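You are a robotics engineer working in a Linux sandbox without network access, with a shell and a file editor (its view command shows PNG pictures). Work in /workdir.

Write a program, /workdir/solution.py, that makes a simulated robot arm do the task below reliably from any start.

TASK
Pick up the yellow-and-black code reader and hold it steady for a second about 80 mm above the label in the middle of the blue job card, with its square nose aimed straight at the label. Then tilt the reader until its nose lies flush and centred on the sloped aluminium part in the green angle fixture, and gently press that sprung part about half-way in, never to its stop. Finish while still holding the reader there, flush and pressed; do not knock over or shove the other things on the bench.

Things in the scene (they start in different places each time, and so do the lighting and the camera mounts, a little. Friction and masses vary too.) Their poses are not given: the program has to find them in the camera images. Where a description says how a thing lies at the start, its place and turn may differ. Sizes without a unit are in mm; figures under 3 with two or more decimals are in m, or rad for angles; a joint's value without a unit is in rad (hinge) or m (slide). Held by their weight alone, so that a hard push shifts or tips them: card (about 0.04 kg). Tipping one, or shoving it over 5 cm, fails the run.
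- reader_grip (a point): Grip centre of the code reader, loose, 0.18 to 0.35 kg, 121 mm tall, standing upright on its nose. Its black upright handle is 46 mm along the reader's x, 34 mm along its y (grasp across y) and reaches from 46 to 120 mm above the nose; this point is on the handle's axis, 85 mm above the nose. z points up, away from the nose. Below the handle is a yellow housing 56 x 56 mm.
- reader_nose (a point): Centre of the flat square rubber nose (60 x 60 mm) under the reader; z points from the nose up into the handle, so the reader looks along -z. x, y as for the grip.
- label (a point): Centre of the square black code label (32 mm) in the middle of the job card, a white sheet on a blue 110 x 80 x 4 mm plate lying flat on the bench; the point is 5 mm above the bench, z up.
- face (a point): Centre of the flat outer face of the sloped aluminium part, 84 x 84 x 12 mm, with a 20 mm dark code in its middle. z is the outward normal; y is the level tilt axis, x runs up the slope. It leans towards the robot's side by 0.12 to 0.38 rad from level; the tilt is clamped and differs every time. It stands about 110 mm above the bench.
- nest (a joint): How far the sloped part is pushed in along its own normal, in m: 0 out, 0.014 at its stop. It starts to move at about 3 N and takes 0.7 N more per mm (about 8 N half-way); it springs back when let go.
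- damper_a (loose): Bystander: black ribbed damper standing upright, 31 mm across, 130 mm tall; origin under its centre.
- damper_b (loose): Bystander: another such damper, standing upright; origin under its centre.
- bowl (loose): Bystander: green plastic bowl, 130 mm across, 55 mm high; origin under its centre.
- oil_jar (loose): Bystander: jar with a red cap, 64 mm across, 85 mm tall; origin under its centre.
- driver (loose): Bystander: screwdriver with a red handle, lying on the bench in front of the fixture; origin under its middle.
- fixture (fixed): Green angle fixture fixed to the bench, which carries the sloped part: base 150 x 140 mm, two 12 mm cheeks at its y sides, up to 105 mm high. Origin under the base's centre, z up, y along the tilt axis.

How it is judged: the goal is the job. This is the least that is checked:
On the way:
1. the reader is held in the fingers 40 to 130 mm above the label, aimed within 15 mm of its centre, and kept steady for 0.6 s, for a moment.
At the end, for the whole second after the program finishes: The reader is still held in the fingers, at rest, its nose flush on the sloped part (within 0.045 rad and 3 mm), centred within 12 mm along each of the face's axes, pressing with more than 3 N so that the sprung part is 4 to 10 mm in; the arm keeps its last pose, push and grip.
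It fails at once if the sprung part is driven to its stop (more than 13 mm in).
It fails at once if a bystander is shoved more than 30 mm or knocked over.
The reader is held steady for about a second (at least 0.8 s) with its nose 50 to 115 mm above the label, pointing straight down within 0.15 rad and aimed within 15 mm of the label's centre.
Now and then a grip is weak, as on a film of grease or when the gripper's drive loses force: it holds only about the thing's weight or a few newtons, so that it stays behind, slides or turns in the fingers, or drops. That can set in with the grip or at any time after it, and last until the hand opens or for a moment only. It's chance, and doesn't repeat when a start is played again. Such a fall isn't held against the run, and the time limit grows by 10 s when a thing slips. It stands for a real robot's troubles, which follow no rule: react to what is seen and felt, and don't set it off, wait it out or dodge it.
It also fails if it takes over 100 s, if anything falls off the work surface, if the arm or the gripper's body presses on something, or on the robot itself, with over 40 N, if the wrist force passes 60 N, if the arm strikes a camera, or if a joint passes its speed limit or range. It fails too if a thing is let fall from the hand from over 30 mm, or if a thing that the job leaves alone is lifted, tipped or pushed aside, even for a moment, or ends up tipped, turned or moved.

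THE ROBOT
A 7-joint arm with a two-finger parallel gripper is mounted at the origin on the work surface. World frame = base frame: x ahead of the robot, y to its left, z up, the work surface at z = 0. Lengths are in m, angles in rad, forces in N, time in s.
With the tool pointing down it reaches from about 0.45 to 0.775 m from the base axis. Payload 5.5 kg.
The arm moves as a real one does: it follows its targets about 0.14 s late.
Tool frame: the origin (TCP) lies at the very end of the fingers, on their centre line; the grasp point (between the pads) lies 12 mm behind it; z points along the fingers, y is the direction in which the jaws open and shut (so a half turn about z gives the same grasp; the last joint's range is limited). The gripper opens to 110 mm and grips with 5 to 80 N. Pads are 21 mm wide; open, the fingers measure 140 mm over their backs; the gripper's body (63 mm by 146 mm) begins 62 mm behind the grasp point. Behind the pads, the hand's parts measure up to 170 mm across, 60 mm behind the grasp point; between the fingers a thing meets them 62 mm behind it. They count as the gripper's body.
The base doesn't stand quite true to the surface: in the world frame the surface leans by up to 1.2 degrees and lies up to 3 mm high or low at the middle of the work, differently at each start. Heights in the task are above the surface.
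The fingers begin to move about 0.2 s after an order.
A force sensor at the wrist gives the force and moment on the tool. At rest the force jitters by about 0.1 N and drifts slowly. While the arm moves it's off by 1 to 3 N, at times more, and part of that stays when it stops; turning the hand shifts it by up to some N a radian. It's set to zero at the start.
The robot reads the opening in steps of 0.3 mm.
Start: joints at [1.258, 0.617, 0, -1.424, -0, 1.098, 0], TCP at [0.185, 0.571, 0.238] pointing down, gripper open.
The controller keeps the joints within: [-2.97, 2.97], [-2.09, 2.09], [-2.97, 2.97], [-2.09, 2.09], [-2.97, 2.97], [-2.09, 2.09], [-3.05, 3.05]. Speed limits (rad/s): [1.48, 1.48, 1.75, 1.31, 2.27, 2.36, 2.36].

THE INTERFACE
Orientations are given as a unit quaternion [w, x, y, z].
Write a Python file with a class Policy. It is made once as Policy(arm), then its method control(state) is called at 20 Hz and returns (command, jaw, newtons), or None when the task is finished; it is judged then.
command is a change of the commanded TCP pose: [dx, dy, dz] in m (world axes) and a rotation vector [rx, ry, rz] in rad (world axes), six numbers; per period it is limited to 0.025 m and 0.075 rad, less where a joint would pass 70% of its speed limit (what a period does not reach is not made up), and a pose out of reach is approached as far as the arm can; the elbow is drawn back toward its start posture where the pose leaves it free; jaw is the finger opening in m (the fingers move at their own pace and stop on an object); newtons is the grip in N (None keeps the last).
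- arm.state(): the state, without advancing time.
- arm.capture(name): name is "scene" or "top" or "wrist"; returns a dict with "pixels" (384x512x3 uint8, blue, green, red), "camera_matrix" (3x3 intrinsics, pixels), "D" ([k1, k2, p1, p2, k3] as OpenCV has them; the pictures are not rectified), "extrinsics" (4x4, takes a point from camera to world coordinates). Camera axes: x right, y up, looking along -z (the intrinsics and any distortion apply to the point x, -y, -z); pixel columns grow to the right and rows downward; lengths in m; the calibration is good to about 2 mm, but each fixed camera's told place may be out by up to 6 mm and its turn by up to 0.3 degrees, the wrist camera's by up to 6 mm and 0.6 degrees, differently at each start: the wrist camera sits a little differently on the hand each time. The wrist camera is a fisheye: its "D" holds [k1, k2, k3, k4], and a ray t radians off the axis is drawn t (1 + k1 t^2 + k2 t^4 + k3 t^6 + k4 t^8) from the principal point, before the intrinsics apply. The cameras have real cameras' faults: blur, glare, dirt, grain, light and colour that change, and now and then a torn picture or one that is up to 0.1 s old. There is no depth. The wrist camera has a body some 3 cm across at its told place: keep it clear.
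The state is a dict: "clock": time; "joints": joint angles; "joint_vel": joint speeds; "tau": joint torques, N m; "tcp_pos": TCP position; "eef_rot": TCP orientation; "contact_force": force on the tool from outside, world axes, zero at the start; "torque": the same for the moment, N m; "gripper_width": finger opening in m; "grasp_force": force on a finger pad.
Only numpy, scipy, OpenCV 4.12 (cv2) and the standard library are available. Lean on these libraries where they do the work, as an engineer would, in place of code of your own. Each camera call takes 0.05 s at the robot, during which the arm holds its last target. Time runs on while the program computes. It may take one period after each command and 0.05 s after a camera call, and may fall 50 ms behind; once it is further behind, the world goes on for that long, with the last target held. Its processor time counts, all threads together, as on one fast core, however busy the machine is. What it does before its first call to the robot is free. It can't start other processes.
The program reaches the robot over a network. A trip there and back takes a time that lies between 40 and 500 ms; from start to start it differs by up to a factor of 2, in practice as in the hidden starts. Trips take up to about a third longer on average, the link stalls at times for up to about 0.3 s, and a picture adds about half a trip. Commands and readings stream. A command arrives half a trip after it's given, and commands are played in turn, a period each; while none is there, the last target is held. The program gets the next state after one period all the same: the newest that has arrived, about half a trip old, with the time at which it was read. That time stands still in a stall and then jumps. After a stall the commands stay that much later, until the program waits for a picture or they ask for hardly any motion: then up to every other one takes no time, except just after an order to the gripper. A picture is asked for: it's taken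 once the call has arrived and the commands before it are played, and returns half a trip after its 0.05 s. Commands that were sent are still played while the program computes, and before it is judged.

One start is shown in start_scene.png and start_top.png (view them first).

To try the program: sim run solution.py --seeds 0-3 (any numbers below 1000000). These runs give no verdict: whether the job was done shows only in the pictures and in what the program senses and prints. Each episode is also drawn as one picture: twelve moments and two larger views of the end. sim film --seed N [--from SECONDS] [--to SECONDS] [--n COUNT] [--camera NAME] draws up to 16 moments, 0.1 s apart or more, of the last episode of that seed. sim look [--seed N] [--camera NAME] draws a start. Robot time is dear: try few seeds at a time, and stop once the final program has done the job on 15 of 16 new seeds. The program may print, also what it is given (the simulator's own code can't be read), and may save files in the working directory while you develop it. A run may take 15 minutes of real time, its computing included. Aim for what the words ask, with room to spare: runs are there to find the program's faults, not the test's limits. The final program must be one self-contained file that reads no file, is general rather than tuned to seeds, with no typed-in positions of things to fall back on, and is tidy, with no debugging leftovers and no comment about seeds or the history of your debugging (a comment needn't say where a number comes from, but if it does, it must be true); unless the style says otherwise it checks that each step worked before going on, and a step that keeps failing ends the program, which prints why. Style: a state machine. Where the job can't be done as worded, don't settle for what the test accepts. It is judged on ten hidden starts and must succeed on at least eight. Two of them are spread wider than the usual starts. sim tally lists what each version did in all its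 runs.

View /workdir/start_scene.png

View /workdir/start_top.png

```bash
cd /workdir; ls -la; sim --help; sim run --help; sim look --help; sim film --help; nproc; python3 -V
```

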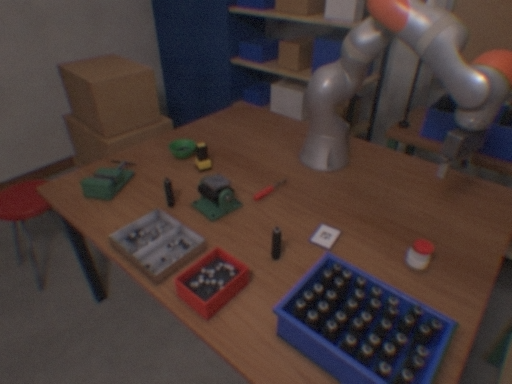

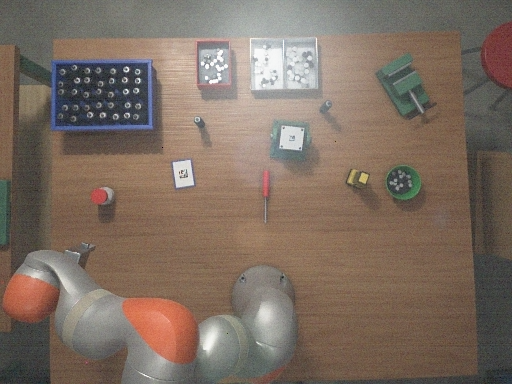

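```text
total 632
drwxr-xr-x  3 agent agent   4096 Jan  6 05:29 .
drwxr-xr-x 23 root  root    4096 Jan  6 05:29 ..
drwxr-xr-x  2 agent agent   4096 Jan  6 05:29 pics
-rw-r--r--  1 agent agent 271702 Jan  1  1970 start_scene.png
-rw-r--r--  1 agent agent 357145 Jan  1  1970 start_top.png
usage: sim [-h] {run,look,film,tally} ...

positional arguments:
  {run,look,film,tally}

options:
  -h, --help            show this help message and exit
usage: sim run [-h] [--seeds SEEDS] [--film] program

positional arguments:
  program

options:
  -h, --help     show this help message and exit
  --seeds SEEDS
  --film
usage: sim look [-h] [--seed SEED] [--camera CAMERA]

options:
  -h, --help       show this help message and exit
  --seed SEED
  --camera CAMERA
usage: sim film [-h] [--seed SEED] [--from START] [--to STOP] [--n N]
                [--camera CAMERA]

options:
  -h, --help       show this help message and exit
  --seed SEED
  --from START
  --to STOP
  --n N
  --camera CAMERA
4
Python 3.13.15
```

```bash
cd /workdir; for s in 1 2 3 4 5 6; do sim look --seed $s --camera top; done; sim look --seed 1 --camera wrist; sim look --seed 1; ls -la pics; python3 -c "
import cv2,scipy;print(cv2.__version__,scipy.__version__)"; sim tally
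```

```text
picture: /workdir/pics/look_1.png
picture: /workdir/pics/look_2.png
picture: /workdir/pics/look_3.png
picture: /workdir/pics/look_4.png
picture: /workdir/pics/look_5.png
picture: /workdir/pics/look_6.png
picture: /workdir/pics/look_7.png
picture: /workdir/pics/look_8.png
total 2304
drwxr-xr-x 2 agent agent   4096 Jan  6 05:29 .
drwxr-xr-x 3 agent agent   4096 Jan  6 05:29 ..
-rw-r--r-- 1 agent agent 235363 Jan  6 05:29 look_1.png
-rw-r--r-- 1 agent agent 407714 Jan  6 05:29 look_2.png
-rw-r--r-- 1 agent agent 293275 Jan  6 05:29 look_3.png
-rw-r--r-- 1 agent agent 223634 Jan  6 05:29 look_4.png
-rw-r--r-- 1 agent agent 213313 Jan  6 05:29 look_5.png
-rw-r--r-- 1 agent agent 415346 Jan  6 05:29 look_6.png
-rw-r--r-- 1 agent agent 257596 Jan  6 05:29 look_7.png
-rw-r--r-- 1 agent agent 287024 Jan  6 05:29 look_8.png
4.12.0 1.16.1
no runs yet
```

```bash
cd /workdir; python3 -c "
import cv2,numpy as np
I=[cv2.imread(f'pics/look_{i}.png') for i in range(1,9)]
print([i.shape for i in I])
cv2.imwrite('m.png',np.vstack([np.hstack(I[0:3]),np.hstack(I[3:6])]))
cv2.imwrite('m2.png',cv2.resize(np.hstack(I[6:8]),None,fx=1.6,fy=1.6))"
```

View /workdir/m.png

View /workdir/m2.png

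```text
[(384, 512, 3), (384, 512, 3), (384, 512, 3), (384, 512, 3), (384, 512, 3), (384, 512, 3), (384, 512, 3), (384, 512, 3)]
```

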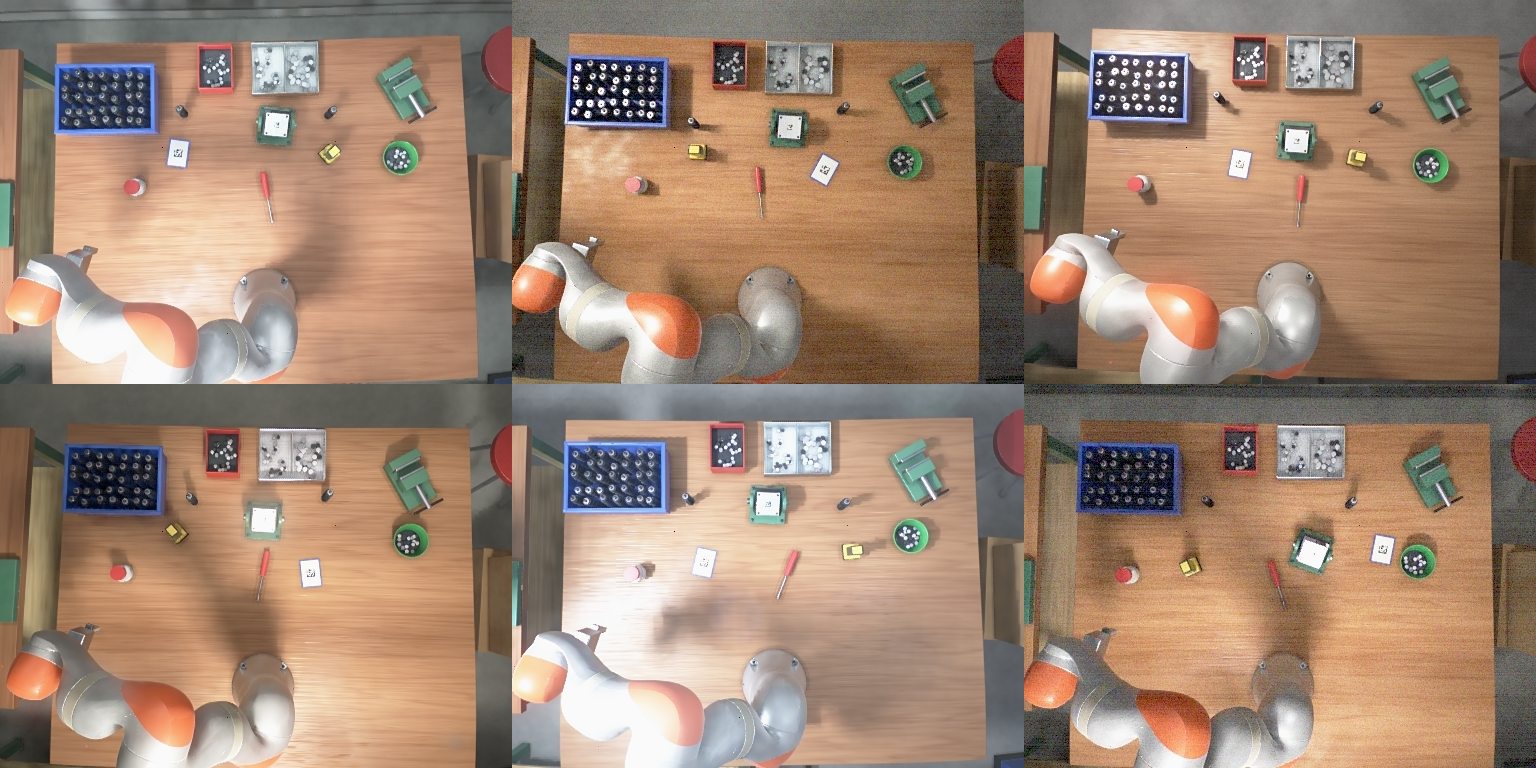

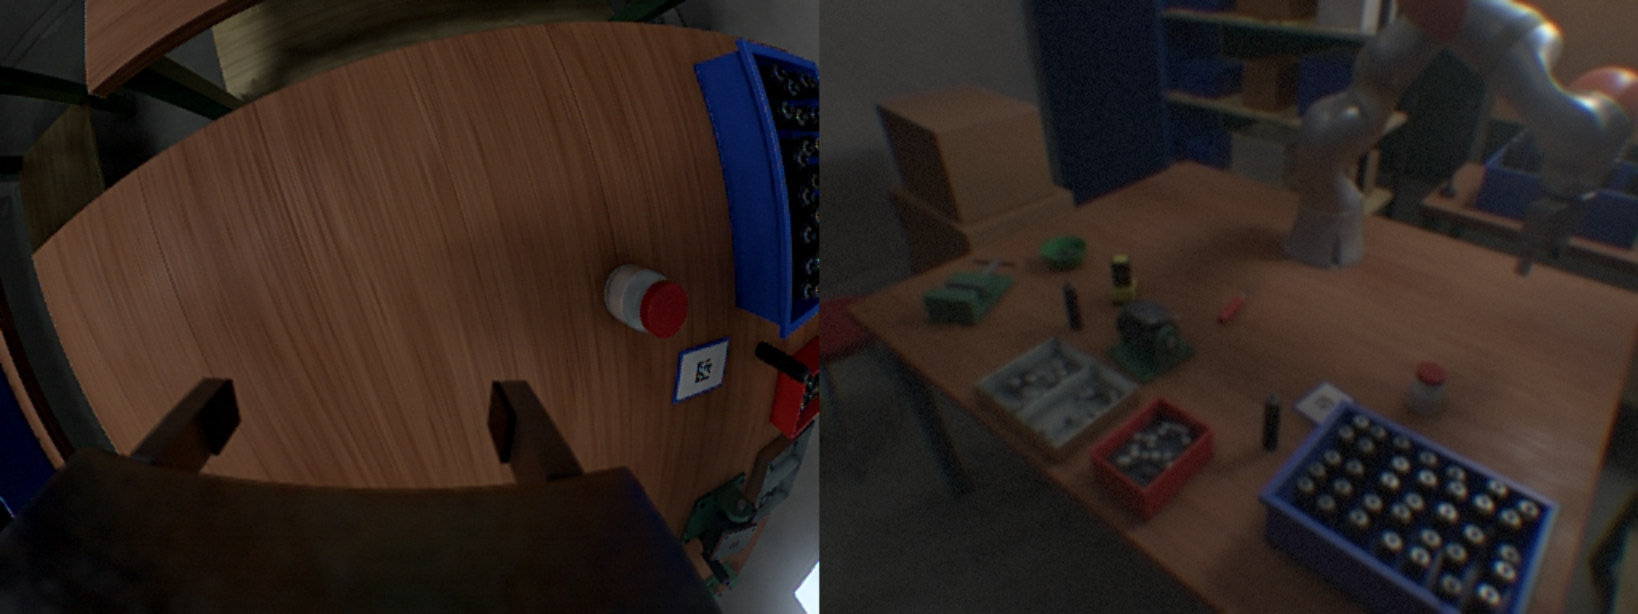

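```bash
cd /workdir; mkdir -p data; cat > ex1.py <<'E'
import numpy as np, pickle
from scipy.spatial.transform import Rotation as R
def rot(q): return R.from_quat([q[1],q[2],q[3],q[0]])
class Policy:
    def __init__(s,arm):
        s.arm=arm; s.st=arm.state(); s.p=np.array(s.st['tcp_pos']); s.R=rot(s.st['eef_rot']); s.g=s.run(); s.log=[]; s.caps=[]
    def control(s,st):
        s.st=st; s.log.append((dict(st),s.p.copy()))
        return next(s.g,None)
    def move(s,p,Rt,v=0.25):
        p0,R0=s.p.copy(),s.R; rv=(Rt*R0.inv()).as_rotvec()
        n=int(max(np.linalg.norm(p-p0)/v,np.linalg.norm(rv)/0.7)*1.5*20)+2
        for i in range(1,n+1):
            u=i/n;u=u*u*(3-2*u); pn=p0+u*(p-p0); Rn=R.from_rotvec(u*rv)*R0
            c=np.r_[pn-s.p,(Rn*s.R.inv()).as_rotvec()]; s.p,s.R=pn,Rn
            yield c,0.11,20
        for i in range(16): yield np.zeros(6),0.11,20
    def cap(s,n):
        c=s.arm.capture(n); st=s.arm.state(); s.caps.append((n,c,st)); 
        print(n,st['clock'],np.round(st['tcp_pos'],4),np.round(s.p,4),np.round(st['joints'],2),np.round(st['contact_force'],2),np.round(st['torque'],3))
    def run(s):
        print(s.st, s.R.as_matrix())
        for n in ('top','scene','wrist'):
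            s.cap(n); print({k:v for k,v in s.caps[-1][1].items() if k!='pixels'})
        R0=s.R
        for p in ([.48,.25,.25],[.5,0,.25],[.55,-0.03,.18],[.6,-0.03,.18],[.5,-.22,.25],[.5,-.22,.17]):
            yield from s.move(np.array(p),R.from_rotvec([0,0,-1.258])*R0); s.cap('wrist')
        pickle.dump((s.caps,s.log),open('data/ex1.pkl','wb'))
E
time sim run ex1.py --seeds 1; python3 -c "
import pickle,cv2,numpy as np
c,l=pickle.load(open('data/ex1.pkl','rb'))
I=[x[1]['pixels'] for x in c[3:]]
cv2.imwrite('m.png',np.vstack([np.hstack(I[0:3]),np.hstack(I[3:6])]))"
```

View /workdir/m.png

```text
seed 1: ran (20.52 s)
  peaks (forces smoothed over 0.04 s; joint_speed as a share of its limit): {'wrist_N': 3.37, 'joint_speed': 0.47}
  printed:
    {'clock': 0.0, 'joints': array([ 1.25800569e+00,  6.17314490e-01,  5.86874379e-06, -1.42442105e+00,
            8.76980303e-06,  1.09831472e+00, -1.31826500e-05]), 'joint_vel': array([-0.00157344, -0.00015259,  0.00182402,  0.00149304,  0.00073365,
            0.00151989,  0.0006573 ]), 'tau': array([-9.86645094e-01, -5.99748590e+01, -9.36777665e-01,  2.48853187e+01,
           -6.59250142e-01, -6.89018080e-03,  3.74863383e-02]), 'tcp_pos': array([0.18462694, 0.57089852, 0.23749403]), 'eef_rot': array([ 6.20302805e-04, -5.88344213e-01,  8.08610222e-01,  4.58252338e-04]), 'contact_force': array([0., 0., 0.]), 'torque': array([ 0.00256128, -0.0058601 ,  0.00173377]), 'grasp_force': 0.0, 'gripper_width': 0.110484} [[-3.07701404e-01 -9.51482859e-01  4.63946155e-04]
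     [-9.51481722e-01  3.07701753e-01  1.47099818e-03]
     [-1.54238660e-03  1.11919188e-05 -9.99998810e-01]]
    top 0.5 [0.1846 0.5709 0.2375] [0.1846 0.5709 0.2375] [ 1.26  0.62 -0.   -1.42  0.    1.1   0.  ] [ 0.08 -0.02  0.12] [-0.002  0.001 -0.004]
    {'camera_matrix': array([[393.92,   0.  , 254.78],
           [  0.  , 393.92, 160.3 ],
           [  0.  ,   0.  ,   1.  ]]), 'D': array([ 0.16, -0.22,  0.  ,  0.  ,  0.  ]), 'extrinsics': array([[-2.01913167e-02,  9.98110849e-01, -5.80262365e-02,
             4.40709362e-01],
           [-9.99794735e-01, -2.02543752e-02, -4.98731992e-04,
             3.39859646e-02],
           [-1.67307498e-03,  5.80042557e-02,  9.98314934e-01,
             1.56134299e+00],
           [ 0.00000000e+00,  0.00000000e+00,  0.00000000e+00,
             1.00000000e+00]])}
    scene 1.1833 [0.1847 0.5709 0.2375] [0.1846 0.5709 0.2375] [ 1.26  0.62 -0.   -1.42  0.    1.1   0.  ] [-0.01  0.08  0.1 ] [-0.003  0.005 -0.007]
    {'camera_matrix': array([[343.84,   0.  , 256.3 ],
           [  0.  , 343.68, 191.82],
           [  0.  ,   0.  ,   1.  ]]), 'D': array([-0.028 ,  0.0185,  0.    ,  0.    ,  0.    ]), 'extrinsics': array([[-0.6116201 , -0.43804062,  0.65881808,  1.3347408 ],
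           [ 0.7909807 , -0.35587329,  0.49769844,  0.66002698],
           [ 0.01644362,  0.82551476,  0.56414093,  0.77763034],
           [ 0.        ,  0.        ,  0.        ,  1.        ]])}
    wrist 1.8583 [0.1847 0.5709 0.2375] [0.1846 0.5709 0.2375] [ 1.26  0.62  0.   -1.42 -0.    1.1   0.  ] [0.01 0.01 0.05] [ 0.003 -0.    -0.002]
    {'camera_matrix': array([[239.0176,   0.    , 252.1528],
           [  0.    , 239.1232, 199.7272],
           [  0.    ,   0.    ,   1.    ]]), 'D': array([-0.0191 , -0.01028,  0.00815, -0.00302]), 'extrinsics': array([[ 9.51631390e-01,  2.92806179e-01,  9.30711520e-02,
             2.21755992e-01],
           [-3.07241848e-01,  9.07292638e-01,  2.87093218e-01,
             6.40639584e-01],
           [-3.80102886e-04, -3.01802271e-01,  9.53370466e-01,
             3.75344718e-01],
           [ 0.00000000e+00,  0.00000000e+00,  0.00000000e+00,
             1.00000000e+00]])}
    wrist 6.275 [0.48 0.25 0.25] [0.48 0.25 0.25] [ 0.62  0.49 -0.19 -1.61  0.1   1.05  0.4 ] [-0.52  0.07  0.23] [ 0.008 -0.003 -0.   ]
    wrist 9.5 [ 0.5001 -0.      0.25  ] [0.5  0.   0.25] [ 0.11  0.4  -0.14 -1.74  0.06  1.01 -0.05] [-0.41  0.25  0.02] [-0.    -0.004  0.002]
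    wrist 11.6833 [ 0.5501 -0.03    0.18  ] [ 0.55 -0.03  0.18] [ 0.    0.59 -0.08 -1.64  0.06  0.91 -0.1 ] [-0.23  0.02  0.  ] [ 0.005 -0.006 -0.006]
    wrist 13.7 [ 0.6  -0.03  0.18] [ 0.6  -0.03  0.18] [-0.02  0.69 -0.05 -1.47  0.04  0.98 -0.08] [-0.41  0.01 -0.01] [-0.006 -0.003  0.001]
    wrist 16.8333 [ 0.5  -0.22  0.25] [ 0.5  -0.22  0.25] [-0.38  0.49 -0.05 -1.6   0.03  1.05 -0.44] [-0.51  0.04 -0.08] [ 0.003 -0.     0.001]
    wrist 18.975 [ 0.5  -0.22  0.17] [ 0.5  -0.22  0.17] [-0.39  0.6  -0.03 -1.66  0.02  0.88 -0.43] [-0.36 -0.17  0.32] [-0.005  0.005  0.001]
seed 1 drawn, picture: /workdir/pics/film_1_1.png
1 run

real	0m12.895s
user	0m0.027s
sys	0m0.004s
```

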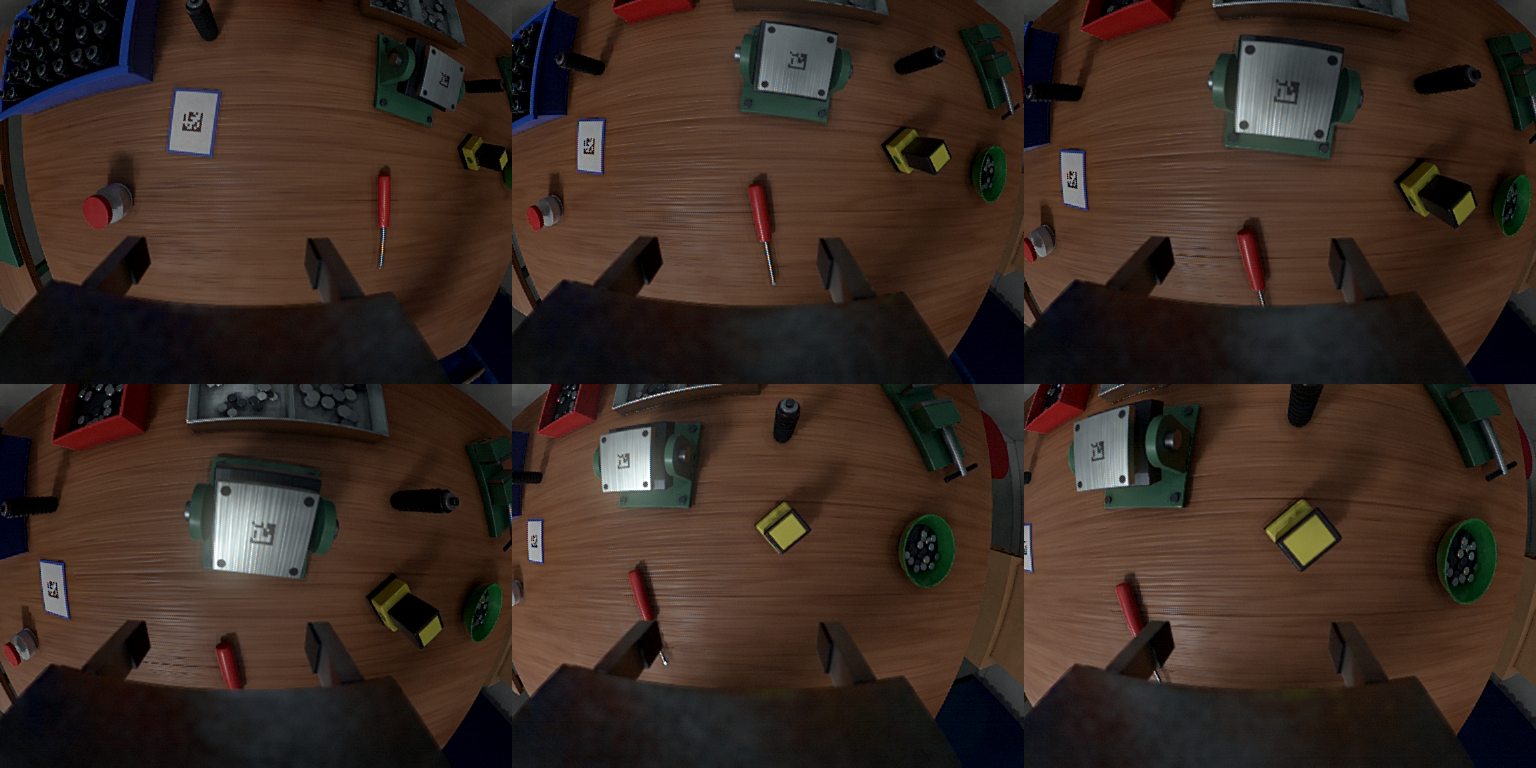

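```bash
cd /workdir; python3 -c "
import pickle,cv2,numpy as np
from scipy.spatial.transform import Rotation as R
np.set_printoptions(precision=4,suppress=True)
c,l=pickle.load(open('data/ex1.pkl','rb'))
for n,cap,st in c[2:]:
    q=st['eef_rot'];T=np.eye(4);T[:3,:3]=R.from_quat(q,scalar_first=True).as_matrix();T[:3,3]=st['tcp_pos']
    print((np.linalg.inv(T)@cap['extrinsics'])[:3].ravel())
def cr(i,x,y,r): return cv2.resize(cv2.getRectSubPix(c[i][1]['pixels'],(2*r,2*r),(x,y)),(500,500),interpolation=cv2.INTER_CUBIC)
I=[cr(6,260,140,85),cr(8,278,150,50),cr(6,405,230,50),cr(3,193,122,45),cr(0,330,153,20),cr(0,275,127,30)]
m=np.vstack([np.hstack(I[0:3]),np.hstack(I[3:6])]); 
cv2.imwrite('m.png',(255*(m/255.)**0.75).astype('uint8'))
for s,p in l[::4][:50]: print(s['clock'],s['tcp_pos'],p,s['contact_force'],s['torque'])
"
```

View /workdir/m.png

View /workdir/pics/film_1_1.png

```text
[-0.0005 -0.9529 -0.3033 -0.078  -1.      0.0006 -0.0002 -0.0138  0.0004
  0.3033 -0.9529 -0.1377]
[-0.0006 -0.9529 -0.3034 -0.078  -1.      0.0006 -0.0002 -0.0138  0.0004
  0.3034 -0.9529 -0.1377]
[-0.0006 -0.9529 -0.3034 -0.078  -1.      0.0007 -0.0002 -0.0138  0.0004
  0.3034 -0.9529 -0.1377]
[-0.0005 -0.9529 -0.3034 -0.078  -1.      0.0006 -0.0003 -0.0138  0.0004
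  0.3034 -0.9529 -0.1377]
[-0.0006 -0.9529 -0.3033 -0.078  -1.      0.0007 -0.0002 -0.0138  0.0004
  0.3033 -0.9529 -0.1377]
[-0.0005 -0.9529 -0.3033 -0.078  -1.      0.0006 -0.0003 -0.0138  0.0004
  0.3033 -0.9529 -0.1377]
[-0.0005 -0.9529 -0.3033 -0.078  -1.      0.0006 -0.0002 -0.0138  0.0004
  0.3033 -0.9529 -0.1377]
0.0 [0.1846 0.5709 0.2375] [0.1846 0.5709 0.2375] [0. 0. 0.] [ 0.0026 -0.0059  0.0017]
2.1667 [0.1846 0.5709 0.2375] [0.1891 0.5661 0.2377] [0.0334 0.0342 0.0494] [-0.0009  0.0027 -0.0001]
2.3333 [0.1847 0.5709 0.2375] [0.2016 0.5525 0.2382] [-0.0212 -0.037   0.079 ] [0.0043 0.0007 0.006 ]
2.5333 [0.1849 0.5706 0.2375] [0.2207 0.5317 0.239 ] [-0.4207  0.5569  0.0343] [0.0262 0.0155 0.001 ]
2.675 [0.1874 0.5679 0.2376] [0.2451 0.5052 0.2401] [-0.1948  0.4851  0.2191] [0.0278 0.0251 0.0002]
2.9667 [0.2023 0.5518 0.2382] [0.2734 0.4745 0.2413] [-1.2474  0.9727  0.114 ] [ 0.0491  0.0572 -0.0011]
3.125 [0.216  0.5369 0.2389] [0.3043 0.4409 0.2426] [-0.3599  0.2192  0.4091] [0.0243 0.0167 0.003 ]
3.3583 [0.2427 0.5081 0.24  ] [0.3363 0.4061 0.2439] [-1.3458  0.4939 -0.1429] [ 0.0319  0.0246 -0.0073]
3.55 [0.2691 0.4795 0.2411] [0.3682 0.3714 0.2453] [-0.5343  0.564  -0.4849] [ 0.0203  0.0124 -0.0029]
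3.725 [0.2957 0.4507 0.2422] [0.3986 0.3384 0.2466] [ 0.3484  0.607  -0.6776] [0.0056 0.0136 0.006 ]
3.9333 [0.3289 0.4147 0.2436] [0.4261 0.3086 0.2477] [-1.241   0.2072 -1.4423] [-0.0021 -0.0042 -0.0107]
4.0833 [0.3529 0.3886 0.2447] [0.4493 0.2834 0.2487] [-0.1609  0.0169  0.1548] [ 0.0044 -0.0184 -0.0022]
4.3667 [0.3964 0.3412 0.2465] [0.4669 0.2643 0.2494] [ 0.4644 -0.4191  1.3257] [-0.0109 -0.0031  0.0014]
4.55 [0.4219 0.3135 0.2476] [0.4775 0.2528 0.2499] [ 0.8692 -0.0534  0.6295] [-0.0122 -0.0159 -0.0038]
4.7167 [0.4421 0.2914 0.2484] [0.48 0.25 0.25] [ 0.25   -0.5764  0.1093] [-0.0162 -0.0191 -0.0101]
4.9583 [0.4648 0.2667 0.2494] [0.48 0.25 0.25] [-0.5354 -0.8463 -0.0488] [-0.0302 -0.0347 -0.0049]
5.1583 [0.4759 0.2545 0.2498] [0.48 0.25 0.25] [-0.1313 -0.5997  0.2093] [-0.0285 -0.0159 -0.0083]
5.3667 [0.4797 0.2503 0.25  ] [0.48 0.25 0.25] [-0.2444 -0.0653  0.1244] [-0.0026 -0.007  -0.0096]
6.325 [0.48 0.25 0.25] [0.4801 0.2493 0.25  ] [-0.4866  0.1058  0.0936] [-0.0021  0.0015  0.0051]
6.55 [0.48 0.25 0.25] [0.4813 0.2336 0.25  ] [-0.5145  0.1121  0.1409] [ 0.0065  0.0113 -0.0052]
6.75 [0.48 0.25 0.25] [0.4839 0.2018 0.25  ] [-0.5149  0.1728  0.1307] [0.0084 0.0045 0.0074]
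6.9583 [0.4802 0.2477 0.25  ] [0.4872 0.1597 0.25  ] [-0.7158  1.2931  0.2125] [ 0.0585  0.005  -0.0018]
7.1417 [0.4813 0.2343 0.25  ] [0.4909 0.1133 0.25  ] [-0.5325  1.6697  0.1447] [0.0661 0.0052 0.0034]
7.35 [0.4838 0.2039 0.25  ] [0.4945 0.0683 0.25  ] [-1.2073  0.8795  0.1893] [0.076  0.0028 0.0056]
7.5 [0.4862 0.1754 0.25  ] [0.4975 0.0307 0.25  ] [-0.39    0.2912  0.6255] [ 0.0335  0.012  -0.0034]
7.7417 [0.4899 0.1284 0.25  ] [0.4995 0.0062 0.25  ] [-0.7502  1.5478  0.8878] [ 0.1212  0.017  -0.0031]
7.9417 [0.4931 0.0898 0.25  ] [0.5  0.   0.25] [ 0.1169 -0.0467  0.8946] [ 0.0002  0.0013 -0.0071]
8.1583 [0.4966 0.0454 0.25  ] [0.5  0.   0.25] [ 0.2576 -0.6566 -0.2032] [-0.0384 -0.     -0.0072]
8.325 [0.4986 0.0193 0.25  ] [0.5  0.   0.25] [-0.608  -0.3998 -0.0223] [-0.0501 -0.0042  0.0058]
8.55 [0.4999 0.0017 0.25  ] [0.5  0.   0.25] [-0.3993 -0.5751  0.1375] [-0.0506 -0.0025 -0.0025]
9.55 [ 0.5  -0.    0.25] [ 0.501  -0.0006  0.2486] [-0.3767  0.2329  0.087 ] [ 0.0006  0.0015 -0.0018]
9.7583 [0.5  0.   0.25] [ 0.5188 -0.0113  0.2237] [-0.4925  0.1905  0.1245] [-0.0027 -0.0053 -0.0023]
9.9667 [0.5  0.   0.25] [ 0.5422 -0.0253  0.1909] [-0.4505  0.2186  0.1392] [ 0.0034 -0.0003 -0.0049]
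10.1417 [ 0.5005 -0.0002  0.2494] [ 0.55 -0.03  0.18] [-1.0712  0.4125  1.5891] [ 0.0373  0.0636 -0.0034]
10.3583 [ 0.5143 -0.0083  0.2306] [ 0.55 -0.03  0.18] [-0.4728  0.3864  1.2635] [ 0.0262  0.0391 -0.002 ]
10.5417 [ 0.5351 -0.0209  0.2013] [ 0.55 -0.03  0.18] [ 0.0397 -0.6924 -1.2595] [-0.0195 -0.0333 -0.0059]
10.775 [ 0.549  -0.0295  0.1812] [ 0.55 -0.03  0.18] [-0.084  -0.0775 -0.7112] [-0.0252 -0.0268 -0.001 ]
11.725 [ 0.55 -0.03  0.18] [ 0.5528 -0.03    0.18  ] [-0.2743  0.062   0.129 ] [-0.0013  0.0049 -0.0121]
11.9667 [ 0.55 -0.03  0.18] [ 0.5901 -0.03    0.18  ] [-0.2337  0.1184  0.0374] [0.009  0.004  0.0027]
12.1667 [ 0.55 -0.03  0.18] [ 0.6  -0.03  0.18] [-0.3081  0.0894 -0.0073] [ 0.0031  0.0002 -0.0011]
12.3583 [ 0.5561 -0.03    0.18  ] [ 0.6  -0.03  0.18] [-2.9476  0.0102 -0.2722] [0.0028 0.1664 0.0005]
12.5833 [ 0.5869 -0.03    0.18  ] [ 0.6  -0.03  0.18] [ 1.019   0.4155 -0.2334] [ 0.0025 -0.0875 -0.0034]
12.7583 [ 0.5977 -0.03    0.18  ] [ 0.6  -0.03  0.18] [0.4063 0.0275 0.4812] [ 0.0068 -0.0802 -0.0021]
13.7917 [ 0.6  -0.03  0.18] [ 0.5986 -0.0326  0.181 ] [-0.2702  0.1774 -0.0926] [ 0.0029  0.0015 -0.0045]
13.9667 [ 0.6  -0.03  0.18] [ 0.5889 -0.051   0.1877] [-0.4135  0.0112 -0.1232] [ 0.0077 -0.004   0.0015]
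14.2417 [ 0.6  -0.03  0.18] [ 0.5725 -0.0822  0.1992] [-0.2603  0.3463 -0.0436] [ 0.0106 -0.0129 -0.0005]
14.4333 [ 0.5979 -0.034   0.1815] [ 0.5526 -0.1201  0.2132] [ 0.0654  1.0654 -0.4668] [ 0.0479 -0.0294 -0.0066]
14.5667 [ 0.5928 -0.0436  0.185 ] [ 0.5322 -0.1587  0.2274] [-0.0958  1.3608 -0.6786] [ 0.0686 -0.0365 -0.0012]
14.7083 [ 0.5836 -0.0613  0.1916] [ 0.5147 -0.1921  0.2397] [ 0.0877  1.0671 -0.1394] [ 0.046  -0.0199  0.0023]
14.9917 [ 0.5577 -0.111   0.2098] [ 0.503  -0.2143  0.2479] [-0.2749  0.1876  0.4509] [ 0.0163 -0.0055 -0.0024]
```

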